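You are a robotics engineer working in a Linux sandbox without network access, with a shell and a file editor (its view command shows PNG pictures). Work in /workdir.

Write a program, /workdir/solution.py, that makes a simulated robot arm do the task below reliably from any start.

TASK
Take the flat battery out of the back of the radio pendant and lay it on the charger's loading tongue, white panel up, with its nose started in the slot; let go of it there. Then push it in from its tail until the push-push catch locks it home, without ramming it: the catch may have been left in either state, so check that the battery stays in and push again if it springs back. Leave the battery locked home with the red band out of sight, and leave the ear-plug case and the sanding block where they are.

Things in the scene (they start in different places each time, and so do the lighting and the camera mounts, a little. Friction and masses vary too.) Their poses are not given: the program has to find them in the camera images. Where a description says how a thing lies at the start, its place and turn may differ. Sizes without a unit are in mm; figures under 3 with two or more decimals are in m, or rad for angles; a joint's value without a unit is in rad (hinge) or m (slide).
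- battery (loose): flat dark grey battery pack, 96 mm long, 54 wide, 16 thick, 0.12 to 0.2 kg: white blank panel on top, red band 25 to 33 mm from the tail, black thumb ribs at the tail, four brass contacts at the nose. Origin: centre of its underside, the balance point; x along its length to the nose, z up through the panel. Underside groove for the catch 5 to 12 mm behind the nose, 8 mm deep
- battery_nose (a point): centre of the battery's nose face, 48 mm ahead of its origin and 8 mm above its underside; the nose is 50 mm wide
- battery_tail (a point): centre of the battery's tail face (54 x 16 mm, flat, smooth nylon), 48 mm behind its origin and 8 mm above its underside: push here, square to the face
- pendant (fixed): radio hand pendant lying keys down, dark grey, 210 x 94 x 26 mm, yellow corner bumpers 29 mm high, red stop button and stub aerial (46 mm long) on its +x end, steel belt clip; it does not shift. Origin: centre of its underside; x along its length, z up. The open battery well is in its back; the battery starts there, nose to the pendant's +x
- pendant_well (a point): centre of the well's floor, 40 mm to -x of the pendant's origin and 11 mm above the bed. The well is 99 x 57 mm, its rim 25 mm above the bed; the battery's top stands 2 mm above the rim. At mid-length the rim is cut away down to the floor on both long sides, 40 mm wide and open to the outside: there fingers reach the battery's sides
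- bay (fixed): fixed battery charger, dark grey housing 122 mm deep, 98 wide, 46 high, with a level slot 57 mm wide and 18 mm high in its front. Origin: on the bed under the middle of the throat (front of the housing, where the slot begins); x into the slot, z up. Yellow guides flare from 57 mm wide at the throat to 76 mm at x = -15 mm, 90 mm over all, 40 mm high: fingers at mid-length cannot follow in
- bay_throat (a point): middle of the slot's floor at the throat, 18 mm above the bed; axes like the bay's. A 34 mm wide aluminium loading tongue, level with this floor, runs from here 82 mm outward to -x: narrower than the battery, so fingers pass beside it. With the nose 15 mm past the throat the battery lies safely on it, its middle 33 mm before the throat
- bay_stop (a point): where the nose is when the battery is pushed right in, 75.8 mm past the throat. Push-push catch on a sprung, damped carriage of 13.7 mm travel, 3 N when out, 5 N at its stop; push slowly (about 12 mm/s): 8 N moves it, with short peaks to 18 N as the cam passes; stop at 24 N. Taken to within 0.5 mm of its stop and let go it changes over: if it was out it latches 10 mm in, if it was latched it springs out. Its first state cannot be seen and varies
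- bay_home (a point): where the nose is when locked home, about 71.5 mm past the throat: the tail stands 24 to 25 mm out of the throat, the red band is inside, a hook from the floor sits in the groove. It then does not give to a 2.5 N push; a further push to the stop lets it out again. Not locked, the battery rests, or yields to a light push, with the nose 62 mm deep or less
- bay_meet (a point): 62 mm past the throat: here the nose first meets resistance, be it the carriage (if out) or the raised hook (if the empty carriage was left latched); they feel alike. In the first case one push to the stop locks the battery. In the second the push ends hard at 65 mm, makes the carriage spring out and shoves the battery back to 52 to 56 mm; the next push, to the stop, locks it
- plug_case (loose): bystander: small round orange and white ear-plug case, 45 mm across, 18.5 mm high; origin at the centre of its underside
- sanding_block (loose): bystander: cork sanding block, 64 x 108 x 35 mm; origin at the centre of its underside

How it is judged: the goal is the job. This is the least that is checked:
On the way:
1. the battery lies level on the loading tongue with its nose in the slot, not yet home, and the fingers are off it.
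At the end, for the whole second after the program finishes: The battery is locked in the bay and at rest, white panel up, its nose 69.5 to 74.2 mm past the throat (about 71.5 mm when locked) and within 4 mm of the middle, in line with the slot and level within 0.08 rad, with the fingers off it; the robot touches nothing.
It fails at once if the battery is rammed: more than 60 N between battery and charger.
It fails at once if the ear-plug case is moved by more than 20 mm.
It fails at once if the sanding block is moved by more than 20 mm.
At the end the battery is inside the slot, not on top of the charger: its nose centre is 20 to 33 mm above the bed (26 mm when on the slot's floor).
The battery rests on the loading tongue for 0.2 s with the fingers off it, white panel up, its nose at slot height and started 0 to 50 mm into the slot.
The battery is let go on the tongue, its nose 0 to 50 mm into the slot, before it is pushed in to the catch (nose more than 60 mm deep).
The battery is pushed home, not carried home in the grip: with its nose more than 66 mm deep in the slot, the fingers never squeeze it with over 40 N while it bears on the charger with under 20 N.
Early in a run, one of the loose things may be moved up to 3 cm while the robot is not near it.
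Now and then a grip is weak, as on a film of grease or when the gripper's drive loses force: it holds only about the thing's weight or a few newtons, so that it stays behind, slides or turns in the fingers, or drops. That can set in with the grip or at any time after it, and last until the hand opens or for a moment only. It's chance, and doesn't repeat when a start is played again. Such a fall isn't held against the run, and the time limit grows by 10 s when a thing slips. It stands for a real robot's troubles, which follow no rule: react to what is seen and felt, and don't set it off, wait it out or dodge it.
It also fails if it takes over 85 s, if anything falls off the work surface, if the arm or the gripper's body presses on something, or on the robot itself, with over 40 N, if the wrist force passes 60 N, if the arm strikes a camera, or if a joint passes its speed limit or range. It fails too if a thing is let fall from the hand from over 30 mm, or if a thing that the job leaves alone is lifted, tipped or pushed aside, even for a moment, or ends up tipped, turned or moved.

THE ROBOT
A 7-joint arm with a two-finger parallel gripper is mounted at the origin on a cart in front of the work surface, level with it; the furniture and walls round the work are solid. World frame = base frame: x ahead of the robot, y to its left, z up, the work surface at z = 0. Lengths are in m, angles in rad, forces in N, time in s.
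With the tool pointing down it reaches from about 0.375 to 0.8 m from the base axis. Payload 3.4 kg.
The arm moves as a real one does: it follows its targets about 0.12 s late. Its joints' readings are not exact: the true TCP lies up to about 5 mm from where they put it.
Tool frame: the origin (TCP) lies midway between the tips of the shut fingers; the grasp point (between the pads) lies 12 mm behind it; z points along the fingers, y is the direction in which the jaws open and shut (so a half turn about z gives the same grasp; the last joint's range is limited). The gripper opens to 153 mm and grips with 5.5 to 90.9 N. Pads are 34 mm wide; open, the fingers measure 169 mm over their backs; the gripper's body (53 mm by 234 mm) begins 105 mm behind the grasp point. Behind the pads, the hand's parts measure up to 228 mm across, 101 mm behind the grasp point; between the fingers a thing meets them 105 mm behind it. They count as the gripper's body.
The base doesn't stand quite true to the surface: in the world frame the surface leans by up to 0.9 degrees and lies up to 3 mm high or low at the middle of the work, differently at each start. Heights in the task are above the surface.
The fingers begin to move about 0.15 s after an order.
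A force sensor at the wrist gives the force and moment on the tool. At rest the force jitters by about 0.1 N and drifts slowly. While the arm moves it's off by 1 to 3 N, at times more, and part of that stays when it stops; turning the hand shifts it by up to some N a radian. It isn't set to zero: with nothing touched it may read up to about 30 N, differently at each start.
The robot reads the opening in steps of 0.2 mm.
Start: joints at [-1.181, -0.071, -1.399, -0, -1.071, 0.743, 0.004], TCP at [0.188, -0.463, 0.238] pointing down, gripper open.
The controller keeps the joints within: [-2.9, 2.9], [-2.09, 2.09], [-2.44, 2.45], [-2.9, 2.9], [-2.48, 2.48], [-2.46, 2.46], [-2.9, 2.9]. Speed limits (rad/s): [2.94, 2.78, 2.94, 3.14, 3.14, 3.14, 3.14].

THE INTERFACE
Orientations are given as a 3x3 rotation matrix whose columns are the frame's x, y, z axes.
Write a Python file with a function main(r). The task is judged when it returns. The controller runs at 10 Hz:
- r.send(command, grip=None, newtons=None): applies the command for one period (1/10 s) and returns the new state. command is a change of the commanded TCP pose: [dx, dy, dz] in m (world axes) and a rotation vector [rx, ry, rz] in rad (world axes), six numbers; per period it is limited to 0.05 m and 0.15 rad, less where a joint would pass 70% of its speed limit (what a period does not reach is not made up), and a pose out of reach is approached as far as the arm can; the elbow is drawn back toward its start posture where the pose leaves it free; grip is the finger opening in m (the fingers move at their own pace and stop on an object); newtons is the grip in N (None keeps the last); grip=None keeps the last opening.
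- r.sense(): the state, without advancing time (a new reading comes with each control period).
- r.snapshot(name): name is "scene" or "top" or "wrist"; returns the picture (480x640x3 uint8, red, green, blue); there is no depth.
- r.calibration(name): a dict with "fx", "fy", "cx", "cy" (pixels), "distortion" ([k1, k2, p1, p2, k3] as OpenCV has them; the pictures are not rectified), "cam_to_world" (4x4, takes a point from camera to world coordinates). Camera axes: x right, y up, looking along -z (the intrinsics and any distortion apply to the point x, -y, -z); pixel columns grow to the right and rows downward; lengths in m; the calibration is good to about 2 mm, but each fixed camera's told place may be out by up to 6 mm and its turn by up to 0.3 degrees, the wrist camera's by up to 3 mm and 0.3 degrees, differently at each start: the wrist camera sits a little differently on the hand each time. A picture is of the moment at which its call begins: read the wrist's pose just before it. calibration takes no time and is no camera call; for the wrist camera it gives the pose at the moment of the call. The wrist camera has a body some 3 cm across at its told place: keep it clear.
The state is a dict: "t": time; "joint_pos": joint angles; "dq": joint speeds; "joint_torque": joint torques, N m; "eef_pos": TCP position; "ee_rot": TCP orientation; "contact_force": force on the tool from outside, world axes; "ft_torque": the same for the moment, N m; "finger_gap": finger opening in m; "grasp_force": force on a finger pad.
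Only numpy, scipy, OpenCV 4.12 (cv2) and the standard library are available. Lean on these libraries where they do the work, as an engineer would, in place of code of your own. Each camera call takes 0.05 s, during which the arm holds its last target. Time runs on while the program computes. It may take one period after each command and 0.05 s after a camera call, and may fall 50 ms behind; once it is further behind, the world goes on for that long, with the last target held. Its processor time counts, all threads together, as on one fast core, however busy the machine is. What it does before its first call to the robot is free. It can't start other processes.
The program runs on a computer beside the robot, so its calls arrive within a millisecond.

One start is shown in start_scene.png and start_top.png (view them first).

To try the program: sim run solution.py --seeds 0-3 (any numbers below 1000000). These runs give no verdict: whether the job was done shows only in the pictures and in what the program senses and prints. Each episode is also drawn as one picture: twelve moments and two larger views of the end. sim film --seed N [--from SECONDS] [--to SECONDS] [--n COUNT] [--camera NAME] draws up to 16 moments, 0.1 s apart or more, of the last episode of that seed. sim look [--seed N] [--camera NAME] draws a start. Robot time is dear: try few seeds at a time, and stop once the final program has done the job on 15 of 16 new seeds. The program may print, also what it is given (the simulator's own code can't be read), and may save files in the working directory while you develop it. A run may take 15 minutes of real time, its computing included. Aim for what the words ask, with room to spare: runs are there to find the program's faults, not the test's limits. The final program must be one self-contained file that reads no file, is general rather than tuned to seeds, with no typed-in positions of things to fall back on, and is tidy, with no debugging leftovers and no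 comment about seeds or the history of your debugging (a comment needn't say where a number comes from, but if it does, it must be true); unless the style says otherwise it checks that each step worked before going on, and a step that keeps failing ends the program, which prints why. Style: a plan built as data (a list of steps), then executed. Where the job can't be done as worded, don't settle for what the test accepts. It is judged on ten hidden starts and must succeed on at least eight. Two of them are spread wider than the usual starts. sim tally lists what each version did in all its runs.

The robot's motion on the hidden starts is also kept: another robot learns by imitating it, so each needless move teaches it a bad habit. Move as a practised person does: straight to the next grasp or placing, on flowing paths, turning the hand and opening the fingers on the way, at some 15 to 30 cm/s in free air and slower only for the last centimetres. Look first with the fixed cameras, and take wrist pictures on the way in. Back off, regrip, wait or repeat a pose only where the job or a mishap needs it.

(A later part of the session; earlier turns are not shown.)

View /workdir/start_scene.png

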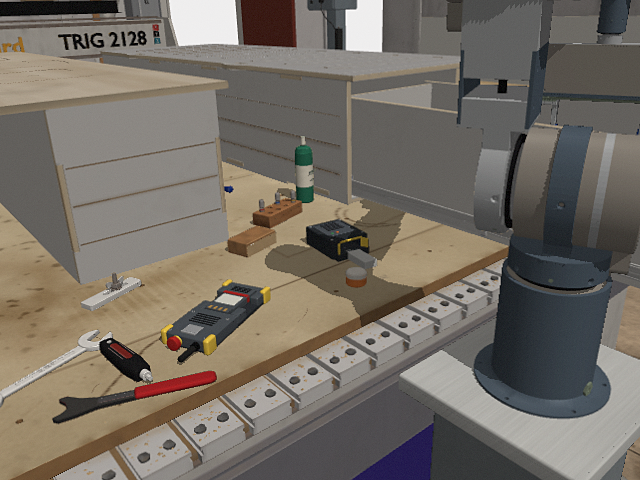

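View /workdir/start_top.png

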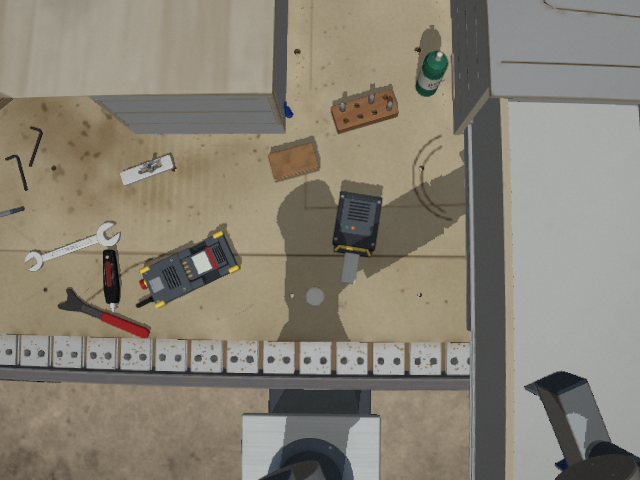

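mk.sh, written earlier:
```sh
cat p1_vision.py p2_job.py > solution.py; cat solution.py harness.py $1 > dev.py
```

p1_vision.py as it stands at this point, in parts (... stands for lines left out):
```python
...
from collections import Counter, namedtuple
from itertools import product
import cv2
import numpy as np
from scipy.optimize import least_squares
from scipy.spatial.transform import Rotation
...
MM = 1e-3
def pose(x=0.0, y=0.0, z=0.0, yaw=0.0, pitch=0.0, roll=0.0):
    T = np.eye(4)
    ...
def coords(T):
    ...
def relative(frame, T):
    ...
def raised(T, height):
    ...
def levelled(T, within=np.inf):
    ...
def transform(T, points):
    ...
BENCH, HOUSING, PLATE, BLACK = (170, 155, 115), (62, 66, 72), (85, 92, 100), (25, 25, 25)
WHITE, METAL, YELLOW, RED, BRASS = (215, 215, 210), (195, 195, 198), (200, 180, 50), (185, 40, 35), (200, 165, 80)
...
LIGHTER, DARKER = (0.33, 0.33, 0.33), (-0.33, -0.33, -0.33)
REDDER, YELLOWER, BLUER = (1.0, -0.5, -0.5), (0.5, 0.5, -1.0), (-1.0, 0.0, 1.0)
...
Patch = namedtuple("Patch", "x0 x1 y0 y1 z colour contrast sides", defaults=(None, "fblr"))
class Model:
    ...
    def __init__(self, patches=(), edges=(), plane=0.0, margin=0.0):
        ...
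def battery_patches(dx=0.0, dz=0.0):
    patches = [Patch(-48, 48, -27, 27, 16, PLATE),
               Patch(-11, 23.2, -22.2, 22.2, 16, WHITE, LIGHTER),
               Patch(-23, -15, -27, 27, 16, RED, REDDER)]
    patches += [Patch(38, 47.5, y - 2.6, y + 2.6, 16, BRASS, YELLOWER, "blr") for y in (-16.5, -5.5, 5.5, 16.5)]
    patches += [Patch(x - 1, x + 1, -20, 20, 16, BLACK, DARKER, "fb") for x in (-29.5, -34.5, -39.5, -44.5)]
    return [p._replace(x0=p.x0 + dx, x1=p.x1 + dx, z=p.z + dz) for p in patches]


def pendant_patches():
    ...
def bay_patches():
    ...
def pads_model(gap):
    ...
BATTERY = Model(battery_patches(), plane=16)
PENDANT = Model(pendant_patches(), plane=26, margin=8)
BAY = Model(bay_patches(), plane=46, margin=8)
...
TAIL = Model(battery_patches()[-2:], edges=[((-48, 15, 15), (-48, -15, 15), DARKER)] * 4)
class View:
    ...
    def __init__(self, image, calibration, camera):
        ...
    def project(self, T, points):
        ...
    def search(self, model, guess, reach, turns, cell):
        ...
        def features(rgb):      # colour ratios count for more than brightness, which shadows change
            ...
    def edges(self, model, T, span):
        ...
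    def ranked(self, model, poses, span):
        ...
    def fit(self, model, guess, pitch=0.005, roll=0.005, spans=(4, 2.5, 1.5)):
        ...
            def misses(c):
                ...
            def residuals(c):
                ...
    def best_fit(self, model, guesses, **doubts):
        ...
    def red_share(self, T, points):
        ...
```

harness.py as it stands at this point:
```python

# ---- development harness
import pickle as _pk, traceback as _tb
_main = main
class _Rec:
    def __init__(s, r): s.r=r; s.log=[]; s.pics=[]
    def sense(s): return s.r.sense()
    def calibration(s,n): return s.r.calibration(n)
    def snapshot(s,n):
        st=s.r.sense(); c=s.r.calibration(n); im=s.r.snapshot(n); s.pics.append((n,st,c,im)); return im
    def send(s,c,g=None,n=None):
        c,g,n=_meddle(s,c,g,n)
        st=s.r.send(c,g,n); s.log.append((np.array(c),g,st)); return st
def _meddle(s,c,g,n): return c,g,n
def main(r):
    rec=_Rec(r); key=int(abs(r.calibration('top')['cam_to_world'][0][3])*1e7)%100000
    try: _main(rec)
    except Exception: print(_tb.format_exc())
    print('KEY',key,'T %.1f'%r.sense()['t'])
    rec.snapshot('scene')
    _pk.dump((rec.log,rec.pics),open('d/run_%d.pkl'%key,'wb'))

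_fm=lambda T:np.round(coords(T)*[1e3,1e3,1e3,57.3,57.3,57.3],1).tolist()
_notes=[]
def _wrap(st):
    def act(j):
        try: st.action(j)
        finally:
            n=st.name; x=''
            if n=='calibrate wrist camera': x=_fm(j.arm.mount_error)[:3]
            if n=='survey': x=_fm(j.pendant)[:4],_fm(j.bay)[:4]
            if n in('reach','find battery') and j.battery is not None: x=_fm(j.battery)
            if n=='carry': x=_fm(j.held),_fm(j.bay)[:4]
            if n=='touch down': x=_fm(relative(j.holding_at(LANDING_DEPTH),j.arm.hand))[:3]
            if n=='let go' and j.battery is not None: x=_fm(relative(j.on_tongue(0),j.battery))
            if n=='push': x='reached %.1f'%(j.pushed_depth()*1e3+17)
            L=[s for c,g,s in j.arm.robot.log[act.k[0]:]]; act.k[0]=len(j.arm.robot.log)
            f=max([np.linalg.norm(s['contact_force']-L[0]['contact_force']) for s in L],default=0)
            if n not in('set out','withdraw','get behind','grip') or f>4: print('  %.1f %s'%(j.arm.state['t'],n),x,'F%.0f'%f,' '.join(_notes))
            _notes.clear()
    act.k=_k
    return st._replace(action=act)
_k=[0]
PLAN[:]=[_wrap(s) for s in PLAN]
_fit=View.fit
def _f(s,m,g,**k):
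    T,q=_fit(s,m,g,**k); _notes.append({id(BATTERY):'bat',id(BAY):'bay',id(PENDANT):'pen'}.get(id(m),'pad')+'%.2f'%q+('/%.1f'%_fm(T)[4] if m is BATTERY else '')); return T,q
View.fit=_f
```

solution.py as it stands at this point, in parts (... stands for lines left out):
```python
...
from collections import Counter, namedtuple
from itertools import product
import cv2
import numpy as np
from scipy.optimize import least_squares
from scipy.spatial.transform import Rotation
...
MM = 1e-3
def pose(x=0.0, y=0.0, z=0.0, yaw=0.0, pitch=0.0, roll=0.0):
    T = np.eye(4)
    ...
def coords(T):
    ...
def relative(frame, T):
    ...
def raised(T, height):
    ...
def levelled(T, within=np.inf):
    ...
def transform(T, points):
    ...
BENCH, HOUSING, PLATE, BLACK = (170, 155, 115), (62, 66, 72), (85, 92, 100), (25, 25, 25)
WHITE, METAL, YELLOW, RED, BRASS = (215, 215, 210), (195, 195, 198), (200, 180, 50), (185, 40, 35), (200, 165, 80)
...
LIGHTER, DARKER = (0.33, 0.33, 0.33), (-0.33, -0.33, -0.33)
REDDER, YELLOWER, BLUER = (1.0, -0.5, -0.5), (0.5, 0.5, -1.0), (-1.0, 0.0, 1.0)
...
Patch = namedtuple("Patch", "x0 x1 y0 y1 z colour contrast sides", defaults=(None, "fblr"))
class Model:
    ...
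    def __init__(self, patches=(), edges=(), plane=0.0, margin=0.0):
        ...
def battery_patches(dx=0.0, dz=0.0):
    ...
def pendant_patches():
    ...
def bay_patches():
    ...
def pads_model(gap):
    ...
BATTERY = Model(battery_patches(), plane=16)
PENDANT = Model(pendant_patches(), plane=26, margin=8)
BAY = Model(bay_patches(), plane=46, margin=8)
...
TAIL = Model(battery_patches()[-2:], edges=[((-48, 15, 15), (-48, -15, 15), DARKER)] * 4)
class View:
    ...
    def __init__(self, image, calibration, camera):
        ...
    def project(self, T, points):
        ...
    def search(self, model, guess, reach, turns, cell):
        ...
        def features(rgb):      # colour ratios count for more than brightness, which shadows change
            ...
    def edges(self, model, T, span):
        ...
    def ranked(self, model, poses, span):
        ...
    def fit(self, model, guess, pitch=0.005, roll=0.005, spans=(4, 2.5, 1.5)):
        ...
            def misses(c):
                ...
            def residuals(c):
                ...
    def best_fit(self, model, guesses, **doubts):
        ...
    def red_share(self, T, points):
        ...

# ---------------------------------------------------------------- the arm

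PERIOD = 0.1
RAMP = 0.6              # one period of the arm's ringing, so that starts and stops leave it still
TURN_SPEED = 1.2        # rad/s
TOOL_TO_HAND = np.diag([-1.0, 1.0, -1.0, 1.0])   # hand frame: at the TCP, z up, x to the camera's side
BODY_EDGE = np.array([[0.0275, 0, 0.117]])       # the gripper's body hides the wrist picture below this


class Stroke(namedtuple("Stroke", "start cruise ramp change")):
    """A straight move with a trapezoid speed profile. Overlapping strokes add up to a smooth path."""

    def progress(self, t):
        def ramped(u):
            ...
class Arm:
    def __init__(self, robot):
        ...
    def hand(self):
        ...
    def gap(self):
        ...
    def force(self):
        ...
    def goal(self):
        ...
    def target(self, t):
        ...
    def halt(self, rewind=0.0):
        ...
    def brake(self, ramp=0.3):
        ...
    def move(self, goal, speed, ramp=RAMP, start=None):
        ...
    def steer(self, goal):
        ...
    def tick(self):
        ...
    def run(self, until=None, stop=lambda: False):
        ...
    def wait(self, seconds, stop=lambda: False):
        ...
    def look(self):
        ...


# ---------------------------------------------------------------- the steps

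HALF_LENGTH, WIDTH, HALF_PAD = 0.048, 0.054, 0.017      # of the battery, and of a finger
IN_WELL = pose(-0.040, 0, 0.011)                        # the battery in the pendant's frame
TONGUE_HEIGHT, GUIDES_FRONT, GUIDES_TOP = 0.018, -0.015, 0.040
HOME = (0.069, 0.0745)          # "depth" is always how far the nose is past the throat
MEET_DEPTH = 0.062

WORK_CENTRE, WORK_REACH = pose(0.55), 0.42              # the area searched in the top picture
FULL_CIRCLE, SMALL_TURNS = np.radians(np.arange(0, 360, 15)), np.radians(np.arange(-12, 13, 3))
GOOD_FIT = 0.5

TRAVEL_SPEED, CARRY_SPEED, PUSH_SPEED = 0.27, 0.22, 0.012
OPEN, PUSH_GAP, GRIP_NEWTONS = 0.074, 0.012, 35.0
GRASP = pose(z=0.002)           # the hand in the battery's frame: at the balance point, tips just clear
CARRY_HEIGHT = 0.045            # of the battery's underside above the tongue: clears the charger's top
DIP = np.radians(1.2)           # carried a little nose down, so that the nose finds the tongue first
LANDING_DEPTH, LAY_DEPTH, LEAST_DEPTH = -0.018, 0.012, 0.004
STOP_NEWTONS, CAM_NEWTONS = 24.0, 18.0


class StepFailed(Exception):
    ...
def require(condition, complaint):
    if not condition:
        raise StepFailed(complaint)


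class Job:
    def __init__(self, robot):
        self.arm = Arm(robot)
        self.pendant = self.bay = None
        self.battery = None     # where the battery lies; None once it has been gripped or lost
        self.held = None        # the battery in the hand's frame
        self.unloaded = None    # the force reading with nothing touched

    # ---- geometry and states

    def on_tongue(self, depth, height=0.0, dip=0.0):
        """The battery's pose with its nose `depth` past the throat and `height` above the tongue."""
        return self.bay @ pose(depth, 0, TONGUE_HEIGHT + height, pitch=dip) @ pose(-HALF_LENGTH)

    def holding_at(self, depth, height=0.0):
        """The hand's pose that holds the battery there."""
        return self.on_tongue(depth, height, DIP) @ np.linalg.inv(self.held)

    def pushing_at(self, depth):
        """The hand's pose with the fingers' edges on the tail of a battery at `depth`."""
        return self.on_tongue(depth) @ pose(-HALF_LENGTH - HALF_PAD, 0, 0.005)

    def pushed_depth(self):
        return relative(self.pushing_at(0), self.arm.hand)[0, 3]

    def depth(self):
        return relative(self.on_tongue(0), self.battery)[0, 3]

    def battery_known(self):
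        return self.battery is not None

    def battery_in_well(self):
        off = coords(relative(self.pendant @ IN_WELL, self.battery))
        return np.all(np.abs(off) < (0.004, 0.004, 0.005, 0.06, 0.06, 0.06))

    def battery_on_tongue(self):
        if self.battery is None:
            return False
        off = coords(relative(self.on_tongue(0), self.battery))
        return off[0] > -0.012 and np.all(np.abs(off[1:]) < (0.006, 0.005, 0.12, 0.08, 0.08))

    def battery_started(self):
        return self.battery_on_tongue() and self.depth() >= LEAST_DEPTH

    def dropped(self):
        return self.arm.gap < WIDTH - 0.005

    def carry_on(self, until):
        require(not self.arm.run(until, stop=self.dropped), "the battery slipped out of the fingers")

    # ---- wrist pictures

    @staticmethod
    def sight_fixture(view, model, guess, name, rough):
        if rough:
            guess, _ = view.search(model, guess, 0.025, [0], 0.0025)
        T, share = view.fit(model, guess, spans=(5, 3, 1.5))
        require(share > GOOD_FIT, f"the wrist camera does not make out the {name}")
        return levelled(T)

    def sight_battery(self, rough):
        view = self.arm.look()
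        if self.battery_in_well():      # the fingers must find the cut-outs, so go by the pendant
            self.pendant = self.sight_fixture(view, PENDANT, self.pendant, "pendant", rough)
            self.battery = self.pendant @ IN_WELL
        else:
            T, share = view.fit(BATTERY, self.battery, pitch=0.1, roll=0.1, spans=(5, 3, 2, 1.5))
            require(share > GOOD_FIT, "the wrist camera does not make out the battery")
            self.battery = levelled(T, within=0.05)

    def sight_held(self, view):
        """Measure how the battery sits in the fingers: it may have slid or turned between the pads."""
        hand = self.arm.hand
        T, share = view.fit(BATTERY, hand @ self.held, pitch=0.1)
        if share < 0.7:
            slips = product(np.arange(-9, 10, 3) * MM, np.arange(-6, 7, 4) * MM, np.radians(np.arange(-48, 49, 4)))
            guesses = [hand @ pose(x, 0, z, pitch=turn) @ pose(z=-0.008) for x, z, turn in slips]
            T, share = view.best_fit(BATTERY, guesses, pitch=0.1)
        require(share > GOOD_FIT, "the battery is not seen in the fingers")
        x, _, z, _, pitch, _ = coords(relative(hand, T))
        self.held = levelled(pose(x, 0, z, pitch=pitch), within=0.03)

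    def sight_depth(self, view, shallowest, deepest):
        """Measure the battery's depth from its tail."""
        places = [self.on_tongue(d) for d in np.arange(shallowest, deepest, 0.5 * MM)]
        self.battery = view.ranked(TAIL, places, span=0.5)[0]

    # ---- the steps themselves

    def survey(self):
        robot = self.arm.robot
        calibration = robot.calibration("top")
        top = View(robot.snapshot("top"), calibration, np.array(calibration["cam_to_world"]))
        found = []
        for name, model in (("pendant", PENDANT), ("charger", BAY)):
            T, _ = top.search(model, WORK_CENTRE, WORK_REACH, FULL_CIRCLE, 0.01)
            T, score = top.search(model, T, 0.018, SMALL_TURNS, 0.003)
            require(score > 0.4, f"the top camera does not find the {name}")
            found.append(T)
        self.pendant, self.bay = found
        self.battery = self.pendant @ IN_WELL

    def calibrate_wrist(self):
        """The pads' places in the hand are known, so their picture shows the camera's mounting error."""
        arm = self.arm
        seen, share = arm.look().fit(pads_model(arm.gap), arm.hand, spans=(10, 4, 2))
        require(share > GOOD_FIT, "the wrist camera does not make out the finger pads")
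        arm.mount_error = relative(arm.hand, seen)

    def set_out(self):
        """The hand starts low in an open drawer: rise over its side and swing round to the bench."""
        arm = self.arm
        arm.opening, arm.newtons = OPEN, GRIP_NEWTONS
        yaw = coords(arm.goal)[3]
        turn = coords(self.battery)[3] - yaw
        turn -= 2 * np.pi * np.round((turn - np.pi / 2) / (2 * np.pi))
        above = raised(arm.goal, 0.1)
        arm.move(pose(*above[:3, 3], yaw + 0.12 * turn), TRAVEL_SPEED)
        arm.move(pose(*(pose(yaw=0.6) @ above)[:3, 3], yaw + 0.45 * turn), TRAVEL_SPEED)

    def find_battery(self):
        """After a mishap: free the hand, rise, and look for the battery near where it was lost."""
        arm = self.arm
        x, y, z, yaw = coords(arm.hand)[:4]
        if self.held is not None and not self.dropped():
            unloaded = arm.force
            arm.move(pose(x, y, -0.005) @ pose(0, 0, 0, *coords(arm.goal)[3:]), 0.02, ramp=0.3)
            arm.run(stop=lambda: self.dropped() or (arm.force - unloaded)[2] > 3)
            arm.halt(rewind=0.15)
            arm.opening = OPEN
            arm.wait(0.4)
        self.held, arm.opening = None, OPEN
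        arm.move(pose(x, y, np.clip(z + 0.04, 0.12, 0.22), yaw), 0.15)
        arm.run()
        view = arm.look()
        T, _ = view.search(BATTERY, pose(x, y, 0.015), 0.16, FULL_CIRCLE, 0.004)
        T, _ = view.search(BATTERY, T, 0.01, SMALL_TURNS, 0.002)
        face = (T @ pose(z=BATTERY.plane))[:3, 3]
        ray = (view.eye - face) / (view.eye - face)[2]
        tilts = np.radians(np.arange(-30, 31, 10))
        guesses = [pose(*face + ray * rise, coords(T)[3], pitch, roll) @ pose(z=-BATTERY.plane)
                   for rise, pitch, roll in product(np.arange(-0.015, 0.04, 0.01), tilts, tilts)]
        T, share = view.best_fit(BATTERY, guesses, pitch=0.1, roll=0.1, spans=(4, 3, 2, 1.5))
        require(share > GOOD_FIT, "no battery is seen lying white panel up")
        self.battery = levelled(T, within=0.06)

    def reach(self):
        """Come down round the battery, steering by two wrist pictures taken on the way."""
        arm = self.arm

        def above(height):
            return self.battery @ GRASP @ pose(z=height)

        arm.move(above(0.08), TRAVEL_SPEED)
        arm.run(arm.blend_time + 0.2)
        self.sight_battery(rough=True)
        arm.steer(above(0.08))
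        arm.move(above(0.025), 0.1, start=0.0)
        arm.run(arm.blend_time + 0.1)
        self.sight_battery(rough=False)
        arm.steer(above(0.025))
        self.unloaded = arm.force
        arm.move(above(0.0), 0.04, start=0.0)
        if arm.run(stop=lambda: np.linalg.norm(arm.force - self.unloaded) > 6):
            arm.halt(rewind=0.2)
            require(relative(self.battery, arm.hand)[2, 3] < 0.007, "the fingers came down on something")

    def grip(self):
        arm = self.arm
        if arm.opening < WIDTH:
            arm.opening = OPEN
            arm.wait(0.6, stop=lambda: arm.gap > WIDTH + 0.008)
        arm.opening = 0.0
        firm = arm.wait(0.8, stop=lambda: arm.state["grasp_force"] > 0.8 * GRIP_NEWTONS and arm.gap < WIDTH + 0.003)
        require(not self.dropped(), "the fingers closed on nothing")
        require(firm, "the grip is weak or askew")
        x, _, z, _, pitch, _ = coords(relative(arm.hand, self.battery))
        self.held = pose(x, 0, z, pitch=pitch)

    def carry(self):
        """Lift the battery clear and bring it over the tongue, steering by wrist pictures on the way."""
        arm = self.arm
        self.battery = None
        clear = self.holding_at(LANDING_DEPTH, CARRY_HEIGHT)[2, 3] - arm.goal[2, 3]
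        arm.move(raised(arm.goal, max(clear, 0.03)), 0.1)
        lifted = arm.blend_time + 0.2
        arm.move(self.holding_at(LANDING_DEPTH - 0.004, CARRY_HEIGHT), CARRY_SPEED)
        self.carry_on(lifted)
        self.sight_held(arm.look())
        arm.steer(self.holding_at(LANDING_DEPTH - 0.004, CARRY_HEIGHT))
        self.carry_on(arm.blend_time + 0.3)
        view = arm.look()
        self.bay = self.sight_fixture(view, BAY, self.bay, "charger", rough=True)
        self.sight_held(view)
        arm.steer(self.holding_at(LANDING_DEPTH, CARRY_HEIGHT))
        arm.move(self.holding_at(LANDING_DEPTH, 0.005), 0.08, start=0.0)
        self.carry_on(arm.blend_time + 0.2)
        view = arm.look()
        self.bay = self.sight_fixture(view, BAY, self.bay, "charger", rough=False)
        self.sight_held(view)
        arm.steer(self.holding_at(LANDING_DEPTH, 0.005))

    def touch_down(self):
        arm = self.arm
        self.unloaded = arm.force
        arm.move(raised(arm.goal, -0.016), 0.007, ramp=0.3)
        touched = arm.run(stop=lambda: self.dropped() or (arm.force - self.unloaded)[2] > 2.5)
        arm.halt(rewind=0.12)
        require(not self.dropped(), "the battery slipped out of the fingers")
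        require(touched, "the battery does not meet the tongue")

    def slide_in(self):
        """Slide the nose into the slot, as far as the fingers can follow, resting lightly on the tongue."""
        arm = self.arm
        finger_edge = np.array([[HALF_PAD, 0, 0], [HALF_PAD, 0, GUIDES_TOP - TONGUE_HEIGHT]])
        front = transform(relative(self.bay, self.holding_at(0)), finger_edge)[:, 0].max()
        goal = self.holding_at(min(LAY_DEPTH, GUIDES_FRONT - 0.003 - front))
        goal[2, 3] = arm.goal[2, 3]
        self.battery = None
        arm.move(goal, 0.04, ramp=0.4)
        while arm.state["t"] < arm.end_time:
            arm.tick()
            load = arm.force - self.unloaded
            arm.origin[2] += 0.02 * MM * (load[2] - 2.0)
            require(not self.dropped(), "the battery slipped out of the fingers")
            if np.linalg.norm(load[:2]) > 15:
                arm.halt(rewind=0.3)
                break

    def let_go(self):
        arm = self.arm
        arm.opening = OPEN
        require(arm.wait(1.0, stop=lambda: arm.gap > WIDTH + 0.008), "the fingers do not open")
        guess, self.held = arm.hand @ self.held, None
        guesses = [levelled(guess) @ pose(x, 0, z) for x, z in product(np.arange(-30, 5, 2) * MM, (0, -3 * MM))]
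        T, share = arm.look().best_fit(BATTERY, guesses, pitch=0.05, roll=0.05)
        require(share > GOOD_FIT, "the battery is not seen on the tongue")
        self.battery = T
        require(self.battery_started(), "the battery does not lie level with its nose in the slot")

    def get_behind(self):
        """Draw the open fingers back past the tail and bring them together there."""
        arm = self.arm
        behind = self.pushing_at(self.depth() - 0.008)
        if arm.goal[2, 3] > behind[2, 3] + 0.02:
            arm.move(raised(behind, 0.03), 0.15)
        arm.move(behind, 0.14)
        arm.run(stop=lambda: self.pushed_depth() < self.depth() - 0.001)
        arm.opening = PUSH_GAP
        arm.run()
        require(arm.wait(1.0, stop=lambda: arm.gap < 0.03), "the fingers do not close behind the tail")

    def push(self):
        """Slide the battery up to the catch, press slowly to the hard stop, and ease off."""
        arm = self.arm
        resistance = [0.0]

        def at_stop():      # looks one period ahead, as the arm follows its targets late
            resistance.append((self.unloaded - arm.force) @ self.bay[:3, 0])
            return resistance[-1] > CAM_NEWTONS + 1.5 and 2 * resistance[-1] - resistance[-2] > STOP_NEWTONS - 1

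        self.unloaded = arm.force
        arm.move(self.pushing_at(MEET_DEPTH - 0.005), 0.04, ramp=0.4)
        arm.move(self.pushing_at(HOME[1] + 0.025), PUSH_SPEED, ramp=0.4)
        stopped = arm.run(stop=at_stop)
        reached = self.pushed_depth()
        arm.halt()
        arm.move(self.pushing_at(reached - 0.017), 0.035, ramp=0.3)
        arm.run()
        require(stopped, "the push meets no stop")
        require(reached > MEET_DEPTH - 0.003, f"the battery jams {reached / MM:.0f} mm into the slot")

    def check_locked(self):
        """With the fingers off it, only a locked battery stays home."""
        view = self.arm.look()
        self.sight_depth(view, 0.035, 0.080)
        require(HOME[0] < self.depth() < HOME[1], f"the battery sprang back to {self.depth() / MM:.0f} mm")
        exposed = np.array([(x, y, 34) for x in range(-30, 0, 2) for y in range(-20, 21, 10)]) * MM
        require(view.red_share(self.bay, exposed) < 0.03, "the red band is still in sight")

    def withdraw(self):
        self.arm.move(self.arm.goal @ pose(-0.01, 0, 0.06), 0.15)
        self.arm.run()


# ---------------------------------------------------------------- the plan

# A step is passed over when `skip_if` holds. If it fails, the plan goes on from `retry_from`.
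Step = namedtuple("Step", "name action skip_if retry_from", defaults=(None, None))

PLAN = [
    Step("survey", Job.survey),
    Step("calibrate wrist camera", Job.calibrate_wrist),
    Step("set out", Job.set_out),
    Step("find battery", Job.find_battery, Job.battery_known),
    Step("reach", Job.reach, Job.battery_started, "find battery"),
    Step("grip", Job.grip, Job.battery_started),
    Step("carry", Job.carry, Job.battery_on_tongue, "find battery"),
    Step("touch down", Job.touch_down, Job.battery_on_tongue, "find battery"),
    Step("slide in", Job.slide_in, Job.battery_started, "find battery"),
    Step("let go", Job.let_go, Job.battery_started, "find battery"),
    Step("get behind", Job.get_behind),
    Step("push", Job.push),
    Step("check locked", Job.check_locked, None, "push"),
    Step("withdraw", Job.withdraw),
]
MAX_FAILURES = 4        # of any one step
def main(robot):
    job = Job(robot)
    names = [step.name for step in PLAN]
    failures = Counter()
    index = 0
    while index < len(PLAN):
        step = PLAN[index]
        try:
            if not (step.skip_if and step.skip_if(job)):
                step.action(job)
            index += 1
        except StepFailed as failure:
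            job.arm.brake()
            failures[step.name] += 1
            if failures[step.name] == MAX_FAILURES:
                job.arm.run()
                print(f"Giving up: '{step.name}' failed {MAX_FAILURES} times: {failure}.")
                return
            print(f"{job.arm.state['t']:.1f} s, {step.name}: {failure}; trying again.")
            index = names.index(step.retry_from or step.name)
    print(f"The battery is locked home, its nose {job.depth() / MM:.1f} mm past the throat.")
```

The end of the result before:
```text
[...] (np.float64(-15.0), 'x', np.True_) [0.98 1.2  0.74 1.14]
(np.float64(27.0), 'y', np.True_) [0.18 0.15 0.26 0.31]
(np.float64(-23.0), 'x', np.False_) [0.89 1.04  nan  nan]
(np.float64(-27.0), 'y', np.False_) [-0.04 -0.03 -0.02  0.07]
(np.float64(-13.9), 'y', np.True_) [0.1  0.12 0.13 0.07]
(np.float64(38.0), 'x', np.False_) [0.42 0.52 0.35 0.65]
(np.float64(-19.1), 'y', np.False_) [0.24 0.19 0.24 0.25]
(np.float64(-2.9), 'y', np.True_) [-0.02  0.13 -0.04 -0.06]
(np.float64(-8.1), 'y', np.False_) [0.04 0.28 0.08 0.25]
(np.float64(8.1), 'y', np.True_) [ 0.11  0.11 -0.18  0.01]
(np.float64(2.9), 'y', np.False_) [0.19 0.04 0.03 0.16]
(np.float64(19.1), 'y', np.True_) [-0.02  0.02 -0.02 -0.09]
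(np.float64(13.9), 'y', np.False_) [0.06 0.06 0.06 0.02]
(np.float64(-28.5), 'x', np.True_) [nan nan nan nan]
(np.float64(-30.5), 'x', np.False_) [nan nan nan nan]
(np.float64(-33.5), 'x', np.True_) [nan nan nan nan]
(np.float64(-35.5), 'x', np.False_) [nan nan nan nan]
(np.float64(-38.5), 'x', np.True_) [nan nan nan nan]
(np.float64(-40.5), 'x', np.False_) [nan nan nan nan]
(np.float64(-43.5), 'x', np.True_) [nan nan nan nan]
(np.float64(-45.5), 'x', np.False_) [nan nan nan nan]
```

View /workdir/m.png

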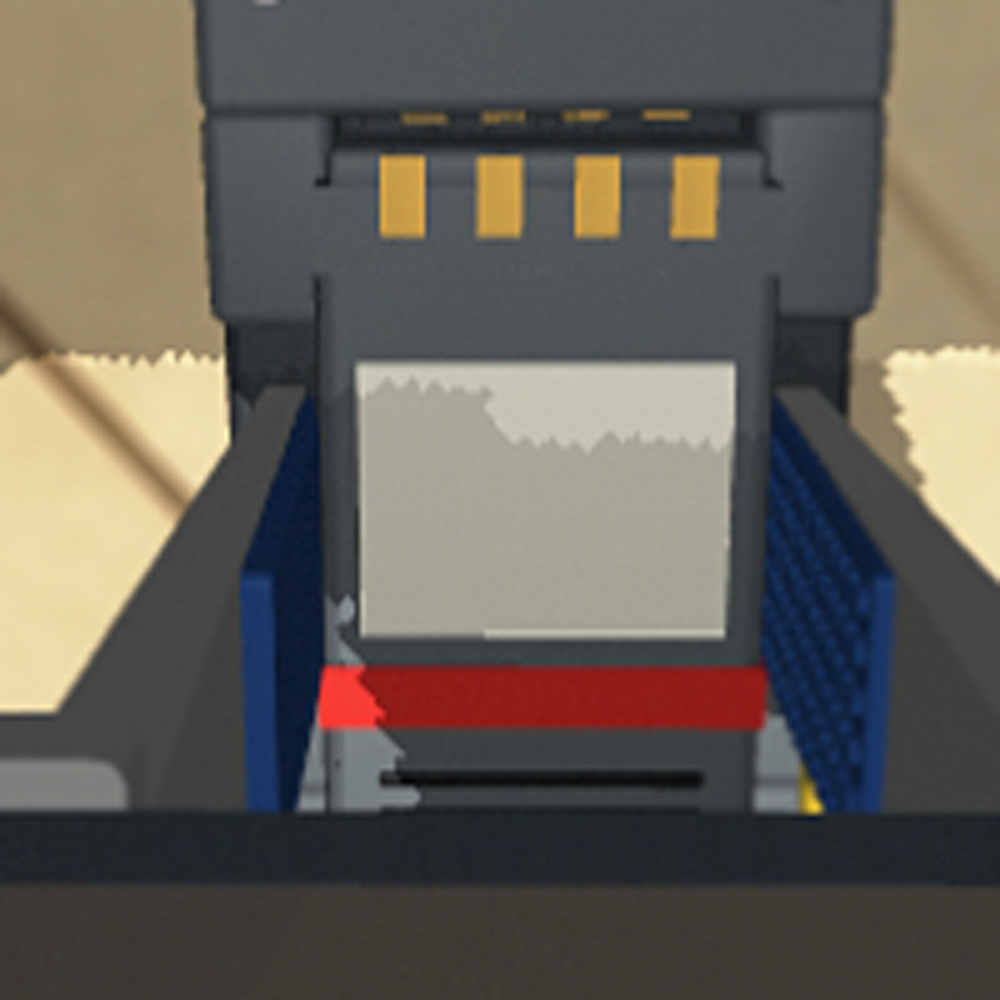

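```bash
cd /workdir; python3 - <<'E'
def rep(s,a,b):
    assert s.count(a)==1,a
    return s.replace(a,b)
s=open('p1_vision.py').read()
s=rep(s,"Patch(-11, 23.2, -22.2, 22.2,","Patch(-11, 23, -22, 22,")
open('p1_vision.py','w').write(s)
s=open('p2_job.py').read()
s=rep(s,"[[0.0275, 0, 0.117]]","[[0.0245, 0, 0.117]]")
s=rep(s,'''HOME = (0.069, 0.0745)          # "depth" is always how far the nose is past the throat
MEET_DEPTH = 0.062
''','''# A "depth" is how far the battery's nose is past the throat.
MEET_DEPTH, HOME_DEPTH, STOP_DEPTH = 0.062, 0.0715, 0.0758
''')
s=rep(s,"HOME[1] + 0.025","STOP_DEPTH + 0.025")
s=rep(s,"HOME[0] < self.depth() < HOME[1]","abs(self.depth() - HOME_DEPTH) < 0.003")
s=rep(s,"GRASP = pose(z=0.002)           # the hand in the battery's frame: at the balance point, tips just clear","TIP_CLEARANCE = 0.002           # of the fingertips above the battery's underside")
s=rep(s,"None once it has been gripped or lost","None while it is being moved")
s=rep(s,"    def holding_at(",'''    def grasp(self, height=0.0):
        """The hand's pose `height` above the grasp: at the balance point or, over the well, at the cut-outs."""
        x, y = relative(self.battery, self.pendant @ IN_WELL)[:2, 3]
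        return self.battery @ pose(x if abs(x) < 0.03 and abs(y) < 0.015 else 0, 0, TIP_CLEARANCE + height)

    def holding_at(''')
s=rep(s,"off[0] > -0.012","off[0] > LANDING_DEPTH - 0.006")
a=s.index("    @staticmethod\n    def sight_fixture");b=s.index("    def sight_depth")
s=s[:a]+'''    # The first picture of a thing is `rough`: it is searched widely and must succeed. A later one
    # refines the pose if it can, and leaves it alone if the thing is half hidden.

    @staticmethod
    def sight_fixture(view, model, known, name, rough):
        guess = view.search(model, known, 0.025, [0], 0.0025)[0] if rough else known
        T, share = view.fit(model, guess, spans=(5, 3, 1.5))
        require(share > GOOD_FIT or not rough, f"the wrist camera does not make out the {name}")
        return levelled(T) if share > GOOD_FIT else known

    def sight_battery(self, rough):
        view = self.arm.look()
        if self.battery_in_well():      # the fingers must find the cut-outs, so go by the pendant
            self.pendant = self.sight_fixture(view, PENDANT, self.pendant, "pendant", rough)
            self.battery = self.pendant @ IN_WELL
            return
        T, share = view.fit(BATTERY, self.battery, pitch=0.1, roll=0.1, spans=(5, 3, 2, 1.5))
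        require(share > GOOD_FIT or not rough, "the wrist camera does not make out the battery")
        if share > GOOD_FIT:
            self.battery = levelled(T, within=0.05)

    def sight_held(self, view, rough):
        """Measure how the battery sits in the fingers: it may have slid or turned between the pads."""
        hand = self.arm.hand
        T, share = view.fit(BATTERY, hand @ self.held, pitch=0.1, spans=(6, 4, 2.5, 1.5))
        if rough and share < 0.75:
            slips = product(self.held[0, 3] + np.arange(-9, 10, 3) * MM, np.arange(-6, 7, 4) * MM,
                            np.radians(np.arange(-48, 49, 4)))
            guesses = [hand @ pose(x, 0, z, pitch=turn) @ pose(z=-0.008) for x, z, turn in slips]
            T, share = view.best_fit(BATTERY, guesses, pitch=0.1)
        require(share > GOOD_FIT or not rough, "the battery is not seen in the fingers")
        if share > (GOOD_FIT if rough else 0.75):
            x, _, z, _, pitch, _ = coords(relative(hand, T))
            self.held = levelled(pose(x, 0, z, pitch=pitch), within=0.02)

'''+s[b:]
s=rep(s,"    # ---- wrist pictures\n\n","    # ---- wrist pictures\n")
a=s.index("    def reach(self)");b=s.index("    def slide_in")
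s=s[:a]+'''    def reach(self):
        """Come down round the battery, steering by two wrist pictures taken on the way."""
        arm = self.arm
        arm.move(self.grasp(0.08), TRAVEL_SPEED)
        arm.run(arm.blend_time + 0.2)
        self.sight_battery(rough=True)
        arm.steer(self.grasp(0.08))
        arm.move(self.grasp(0.025), 0.1, start=0.0)
        arm.run(arm.blend_time + 0.1)
        self.sight_battery(rough=False)
        arm.steer(self.grasp(0.025))
        arm.move(self.grasp(), 0.04, start=0.0)
        self.unloaded = arm.force
        if arm.run(stop=lambda: self.load()[2] > 6):
            arm.halt(rewind=0.15)
            require(relative(self.grasp(), arm.hand)[2, 3] < 0.007, "the fingers came down on something")

    def close_fingers(self):
        arm = self.arm
        if arm.opening < WIDTH:
            self.open_fingers()
        arm.opening = 0.0
        arm.wait(0.8, stop=self.gripping)
        require(not self.dropped(), "the fingers closed on nothing")

    def check_grip(self):
        require(self.gripping(), "the grip is weak or askew")
        x, _, z, _, pitch, _ = coords(relative(self.arm.hand, self.battery))
        self.held = pose(x, 0, z, pitch=pitch)

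    def carry(self):
        """Lift the battery clear and bring it over the tongue, steering by wrist pictures on the way."""
        arm = self.arm
        self.battery = None
        clear = self.holding_at(LANDING_DEPTH, CARRY_HEIGHT)[2, 3] - arm.goal[2, 3]
        arm.move(raised(arm.goal, max(clear, 0.03)), 0.1)
        lifted = arm.blend_time + 0.2
        arm.move(self.holding_at(LANDING_DEPTH - 0.004, CARRY_HEIGHT), CARRY_SPEED)
        self.carry_on(lifted)
        self.sight_held(arm.look(), rough=False)
        arm.steer(self.holding_at(LANDING_DEPTH - 0.004, CARRY_HEIGHT))
        self.carry_on(arm.blend_time + 0.3)
        for rough in (True, False):
            view = arm.look()
            self.bay = self.sight_fixture(view, BAY, self.bay, "charger", rough)
            self.sight_held(view, rough)
            if rough:
                arm.steer(self.holding_at(LANDING_DEPTH, CARRY_HEIGHT))
                arm.move(self.holding_at(LANDING_DEPTH, 0.003), 0.08, start=0.0)
                self.carry_on(arm.blend_time + 0.2)
        arm.steer(self.holding_at(LANDING_DEPTH, 0.003))

    def touch_down(self):
        arm = self.arm
        self.unloaded = arm.force
        arm.move(raised(arm.goal, -0.011), 0.007, ramp=0.3)
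        touched = arm.run(stop=lambda: self.dropped() or self.load()[2] > 3.5)
        arm.halt(rewind=0.12)
        require(not self.dropped(), "the battery slipped out of the fingers")
        if not touched:
            self.held = None    # it lies on the tongue already, and needs no setting down
        require(touched, "the battery gives way in the fingers")

'''+s[b:]
s=rep(s,'''        for rough in (True, False):
            view = arm.look()
            self.bay = self.sight_fixture(view, BAY, self.bay, "charger", rough)
            self.sight_held(view, rough)
            if rough:
                arm.steer(self.holding_at(LANDING_DEPTH, CARRY_HEIGHT))
                arm.move(self.holding_at(LANDING_DEPTH, 0.003), 0.08, start=0.0)
                self.carry_on(arm.blend_time + 0.2)
''','''        self.sight_bay(rough=True)
        arm.steer(self.holding_at(LANDING_DEPTH, CARRY_HEIGHT))
        arm.move(self.holding_at(LANDING_DEPTH, 0.003), 0.08, start=0.0)
        self.carry_on(arm.blend_time + 0.2)
        self.sight_bay(rough=False)
''')
s=rep(s,"    def sight_depth",'''    def sight_bay(self, rough):
        view = self.arm.look()
        self.bay = self.sight_fixture(view, BAY, self.bay, "charger", rough)
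        self.sight_held(view, rough)

    def sight_depth''')
s=rep(s,"    def carry_on(",'''    def gripping(self):
        return self.arm.state["grasp_force"] > 0.8 * GRIP_NEWTONS and self.arm.gap < WIDTH + 0.003

    def load(self):
        return self.arm.force - self.unloaded

    def open_fingers(self):
        self.arm.opening = OPEN
        require(self.arm.wait(1.0, stop=lambda: self.arm.gap > WIDTH + 0.008), "the fingers do not open")

    def carry_on(''')
s=rep(s,'''        arm.opening = OPEN
        require(arm.wait(1.0, stop=lambda: arm.gap > WIDTH + 0.008), "the fingers do not open")
''','''        self.open_fingers()
''')
s=rep(s,'''            unloaded = arm.force
            arm.move(pose(x, y, -0.005) @ pose(0, 0, 0, *coords(arm.goal)[3:]), 0.02, ramp=0.3)
            arm.run(stop=lambda: self.dropped() or (arm.force - unloaded)[2] > 3)
            arm.halt(rewind=0.15)
            arm.opening = OPEN
            arm.wait(0.4)
        self.held, arm.opening = None, OPEN
''','''            arm.run()
            self.unloaded = arm.force
            arm.move(raised(arm.goal, -z - 0.005), 0.015, ramp=0.3)
            arm.run(stop=lambda: self.dropped() or self.load()[2] > 3.5)
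            arm.halt(rewind=0.15)
        self.held = None
        if not self.dropped() and arm.opening < WIDTH:
            self.open_fingers()
        arm.opening = OPEN
''')
s=rep(s,"free the hand, rise, and look for the battery near where it was lost.","set down what is held, rise, and look for the battery near where it was lost.")
s=rep(s,'''            load = arm.force - self.unloaded
''','''            load = self.load()
''')
s=rep(s,"(self.unloaded - arm.force) @ self.bay[:3, 0]","-self.load() @ self.bay[:3, 0]")
s=rep(s,"self.pushing_at(MEET_DEPTH - 0.005)","self.pushing_at(max(MEET_DEPTH - 0.005, self.pushed_depth()))")
s=rep(s,'''    Step("grip", Job.grip, Job.battery_started),
''','''    Step("close fingers", Job.close_fingers, Job.battery_started, "find battery"),
    Step("check grip", Job.check_grip, Job.battery_started, "close fingers"),
''')
s=rep(s,"# A step is passed over when `skip_if` holds. If it fails, the plan goes on from `retry_from`.","# A step is passed over when `skip_if` holds. When a step fails, the step `retry_from` (by default\n# the same one) is done in any case, and the plan goes on from there.")
s=rep(s,"    index = 0\n","    index, retrying = 0, False\n")
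s=rep(s,"if not (step.skip_if and step.skip_if(job)):","if retrying or not (step.skip_if and step.skip_if(job)):")
s=rep(s,"            index += 1\n","            index, retrying = index + 1, False\n")
s=rep(s,"index = names.index(step.retry_from or step.name)","index, retrying = names.index(step.retry_from or step.name), True")
open('p2_job.py','w').write(s)
E
sed -i "s/'get behind','grip')/'get behind','close fingers','check grip')/" harness.py
cat > x_drop.py <<'E'
_st={'t':None,'n':0}
def _meddle(s,c,g,n):
    if not s.log: return c,g,n
    st=s.log[-1][2]
    if _st['t'] is None and st['grasp_force']>25:
        _st['t']=st['t']; k=int(abs(s.r.calibration('top')['cam_to_world'][0][3])*1e7)%100000
        _st['d']=DELAYS[k%len(DELAYS)]; print('DROP after',_st['d'])
    if _st['t'] is not None and st['t']>=_st['t']+_st['d'] and _st['n']<3:
        _st['n']+=1; return c,0.058,n
    return c,g,n
DELAYS=[0.15,0.5,0.7,0.9,1.3,1.8,2.4]
E
sh mk.sh; sim run dev.py --seeds 19-19; sh mk.sh x_drop.py; sim run dev.py --seeds 20-24
```

```text
seed 19: ran (24.96 s, 0.41 s of it while the program computed)
  peaks (forces smoothed over 0.04 s; joint_speed as a share of its limit): {'wrist_N': 25.79, 'joint_speed': 0.37}
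  printed:
      0.0 survey ([579.6, -315.9, 0.0, 102.0], [563.0, 226.0, 0.0, 0.0]) F0 
      0.5 calibrate wrist camera [-0.7, 0.3, 0.2] F0 pad0.92
      5.7 reach [583.6, -359.1, 10.2, 101.1, 0.0, 0.0] F2 pen0.58 pen0.58
      10.4 carry ([-0.3, 0.0, -2.5, 0.0, 0.0, 0.0], [556.8, 223.6, 2.2, 0.3]) F3 bat0.36/-0.8 bay0.86 bat1.00/1.8 bay0.97 bat1.00/1.8
      11.4 touch down [0.6, -0.2, 0.3] F7 
      12.6 slide in  F4 
      12.9 let go [12.2, -0.2, 0.8, -0.2, 0.8, 0.6] F4 bat0.81/0.8 bat0.81/0.8 bat0.81/0.8 bat0.81/0.9 bat0.81/0.8
      18.5 push reached 67.3 F25 
      18.5 check locked  F0 
    18.5 s, check locked: the battery sprang back to 53 mm; trying again.
      22.5 push reached 76.8 F26 
      22.5 check locked  F0 
    The battery is locked home, its nose 70.5 mm past the throat.
    KEY 70555 T 23.6
seed 19 drawn, picture: /workdir/pics/film_12_19.png
1 run
seed 20: ran (30.93 s, 0.88 s of it while the program computed)
  peaks (forces smoothed over 0.04 s; joint_speed as a share of its limit): {'wrist_N': 25.87, 'joint_speed': 0.2}
  printed:
      0.0 survey ([477.0, 187.0, 0.0, 90.0], [578.0, -306.4, 0.0, 9.0]) F0 
      0.6 calibrate wrist camera [-0.1, -1.3, 1.5] F0 pad0.97
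      6.3 reach [476.4, 156.6, 11.8, 88.4, 0.0, 0.0] F5 pen0.99 pen0.98
    DROP after 1.8
      9.1 carry ([-0.3, 0.0, -4.0, 0.0, 1.4, 0.0], [578.0, -306.4, 0.0, 9.0]) F4 bat1.00/1.3
    9.1 s, carry: the battery slipped out of the fingers; trying again.
      10.3 find battery [494.8, -100.9, 4.1, 45.6, 0.0, 0.0] F2 bat0.90/2.3 bat0.95/1.1 bat0.97/1.0 bat0.96/1.2 bat0.97/1.0
      13.3 reach [494.0, -101.3, 2.2, 45.5, 0.0, 0.0] F1 bat1.00/1.5 bat1.00/0.9
      16.4 carry ([0.0, 0.0, -3.0, 0.0, 1.3, 0.0], [579.3, -299.4, 4.5, 6.2]) F4 bat1.00/0.5 bay1.00 bat1.00/2.2 bay1.00 bat0.98/1.2
      17.5 touch down [0.2, -0.5, -1.2] F5 
      18.7 slide in  F5 
      19.0 let go [12.3, -0.2, 0.5, -0.2, 0.4, -0.1] F0 bat0.81/0.4 bat0.81/0.4 bat0.81/0.5 bat0.81/0.4 bat0.81/0.4
      24.6 push reached 66.8 F25 
      24.6 check locked  F0 
    24.6 s, check locked: the battery sprang back to 63 mm; trying again.
      28.4 push reached 76.6 F26 
      28.4 check locked  F0 
    The battery is locked home, its nose 70.5 mm past the throat.
    KEY 15202 T 29.6
seed 21: ran (27.1 s, 0.5 s of it while the program computed)
  peaks (forces smoothed over 0.04 s; joint_speed as a share of its limit): {'wrist_N': 26.43, 'joint_speed': 0.19}
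  printed:
      0.0 survey ([620.7, 226.4, 0.0, 69.0], [577.1, -235.0, 0.0, -15.0]) F0 
      0.3 calibrate wrist camera [0.9, -1.5, 1.3] F0 pad0.92
      6.3 reach [600.3, 183.5, 12.4, 69.2, 0.0, 0.0] F2 pen0.99 pen0.96
    DROP after 1.8
      9.0 carry ([-0.3, 0.0, -3.4, 0.0, 1.6, 0.0], [577.1, -235.0, 0.0, -15.0]) F5 bat1.00/1.4
    9.0 s, carry: the battery slipped out of the fingers; trying again.
      10.2 find battery [543.8, -73.8, 5.0, 14.5, 0.0, 0.0] F3 bat0.80/2.4 bat0.79/2.0 bat0.80/2.0 bat0.75/0.2 bat0.76/-0.2
      13.1 reach [542.8, -74.3, 3.1, 14.4, 0.0, 0.0] F2 bat0.92/3.3 bat1.00/2.1
      15.9 carry ([0.0, 0.0, -2.8, 0.0, 2.5, 0.0], [572.9, -240.1, 2.2, -14.5]) F4 bat1.00/1.9 bay0.99 bat0.95/1.5 bay0.98 bat0.98/1.2
      16.6 touch down [0.6, -0.6, 1.7] F8 
      17.9 slide in  F9 
      18.1 let go [12.2, -0.0, 2.7, -0.2, 2.0, 0.3] F1 bat0.81/2.0 bat0.81/2.1 bat0.81/2.1 bat0.81/2.1 bat0.81/2.1
      24.6 push reached 76.5 F27 
      24.6 check locked  F0 
    The battery is locked home, its nose 70.0 mm past the throat.
    KEY 49383 T 25.8
seed 22: ran (25.64 s, 0.59 s of it while the program computed)
  peaks (forces smoothed over 0.04 s; joint_speed as a share of its limit): {'wrist_N': 26.03, 'joint_speed': 0.51}
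  printed:
      0.0 survey ([486.5, -155.8, 0.0, 123.0], [606.7, 195.8, 0.0, 3.0]) F0 
      0.3 calibrate wrist camera [-1.0, -1.7, -0.6] F0 pad0.92
      5.7 reach [511.6, -184.2, 12.3, 124.2, 0.0, 0.0] F3 pen0.99 pen0.99
    DROP after 0.15
      6.8 carry ([0.5, 0.0, -2.8, 0.0, 0.1, 0.0], [606.7, 195.8, 0.0, 3.0]) F2 
    6.8 s, carry: the battery slipped out of the fingers; trying again.
      7.8 find battery [510.2, -183.5, 12.9, 124.4, 0.0, 0.0] F2 bat0.57/-9.3 bat0.60/-9.2 bat0.99/0.3 bat0.99/0.3 bat0.99/0.3
      10.5 reach [510.9, -184.7, 10.4, 123.9, 0.0, 0.0] F1 pen0.92 pen0.92
      14.3 carry ([0.6, 0.0, -1.7, 0.0, 0.0, 0.0], [606.1, 202.5, -3.0, 4.9]) F3 bat1.00/0.8 bay1.00 bat0.97/1.8 bay1.00 bat0.97/2.0
      15.2 touch down [0.5, -0.0, 1.1] F10 
      16.4 slide in  F10 
      16.7 let go [11.9, -0.3, 1.9, 0.3, 1.3, 0.1] F0 bat0.81/1.3 bat0.81/1.2 bat0.81/1.3 bat0.81/1.2 bat0.81/1.3
      23.1 push reached 76.5 F27 
      23.1 check locked  F0 
    The battery is locked home, its nose 70.5 mm past the throat.
    KEY 82026 T 24.3
seed 23: ran (28.08 s, 0.78 s of it while the program computed)
  peaks (forces smoothed over 0.04 s; joint_speed as a share of its limit): {'wrist_N': 25.27, 'joint_speed': 0.19}
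  printed:
      0.0 survey ([600.7, 291.1, 0.0, 81.0], [531.5, -250.7, 0.0, -15.0]) F0 
      0.3 calibrate wrist camera [-1.1, -1.6, 2.7] F0 pad0.92
      6.5 reach [587.8, 257.9, 14.1, 79.7, 0.0, 0.0] F5 pen0.97 pen0.92
    DROP after 2.4
      9.8 carry ([-0.0, 0.0, -3.4, 0.0, 1.9, 0.0], [531.5, -250.7, 0.0, -15.0]) F5 bat0.99/1.7
    9.8 s, carry: the battery slipped out of the fingers; trying again.
      10.9 find battery [489.0, -125.9, 5.7, 4.9, 0.0, 0.0] F2 bat0.63/0.9 bat0.63/0.8 bat0.62/1.1 bat0.63/0.7 bat0.63/0.9
      14.1 reach [488.2, -125.9, 4.9, 4.6, 0.0, 0.0] F2 bat0.86/1.3 bat1.00/1.2
      16.7 carry ([-0.2, 0.0, -3.3, 0.0, 0.0, 0.0], [531.5, -247.2, 5.1, -13.6]) F5 bat1.00/1.1 bay1.00 bat1.00/0.8 bay1.00 bat1.00/2.3
      17.6 touch down [0.2, -0.4, -0.0] F7 
      18.8 slide in  F7 
      19.1 let go [12.3, -0.4, 0.6, 0.1, 1.0, -0.2] F0 bat0.83/1.0 bat0.83/1.1 bat0.83/1.1 bat0.83/1.1 bat0.83/1.1
      25.6 push reached 76.8 F25 
      25.6 check locked  F0 
    The battery is locked home, its nose 71.0 mm past the throat.
    KEY 33956 T 26.7
seed 24: stopped at 12.13 s: the force at the wrist passed 60 N (12.13 s, 0.74 s of it while the program computed)
  peaks (forces smoothed over 0.04 s; joint_speed as a share of its limit): {'wrist_N': 63.05, 'joint_speed': 0.34}
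  printed:
      0.0 survey ([489.0, -244.4, 0.0, 42.0], [630.0, 117.0, 0.0, 0.0]) F0 
      0.3 calibrate wrist camera [2.3, 1.2, -0.6] F0 pad0.92
      5.1 reach [466.2, -278.2, 9.6, 41.9, 0.0, 0.0] F3 pen0.99 pen0.97
    DROP after 2.4
      8.1 carry ([-0.1, 0.0, -3.1, 0.0, 0.0, 0.0], [634.4, 114.2, 4.2, -0.3]) F3 bat1.00/-0.2 bay1.00 bat0.21/1.2 bat0.20/52.3 bat0.19/-11.7 bat0.16/-14.3 bat0.17/51.6 bat0.16/46.0
    8.1 s, carry: the battery is not seen in the fingers; trying again.
      9.8 find battery [556.2, 61.0, 4.1, -11.6, 0.0, 0.0] F4 bat1.00/1.6 bat0.75/11.1 bat0.88/6.4 bat1.00/3.1 bat1.00/2.8
      12.1 reach [556.7, 60.6, 3.4, -11.4, 0.0, 0.0] F53 bat1.00/1.9 bat1.00/1.0
    12.1 s, reach: the fingers came down on something; trying again.
      12.1 find battery [556.7, 60.6, 3.4, -11.4, 0.0, 0.0] F0 
seed 20 drawn, picture: /workdir/pics/film_17_20.png
seed 21 drawn, picture: /workdir/pics/film_17_21.png
seed 22 drawn, picture: /workdir/pics/film_17_22.png
seed 23 drawn, picture: /workdir/pics/film_17_23.png
seed 24 drawn, picture: /workdir/pics/film_17_24.png
5 run
```

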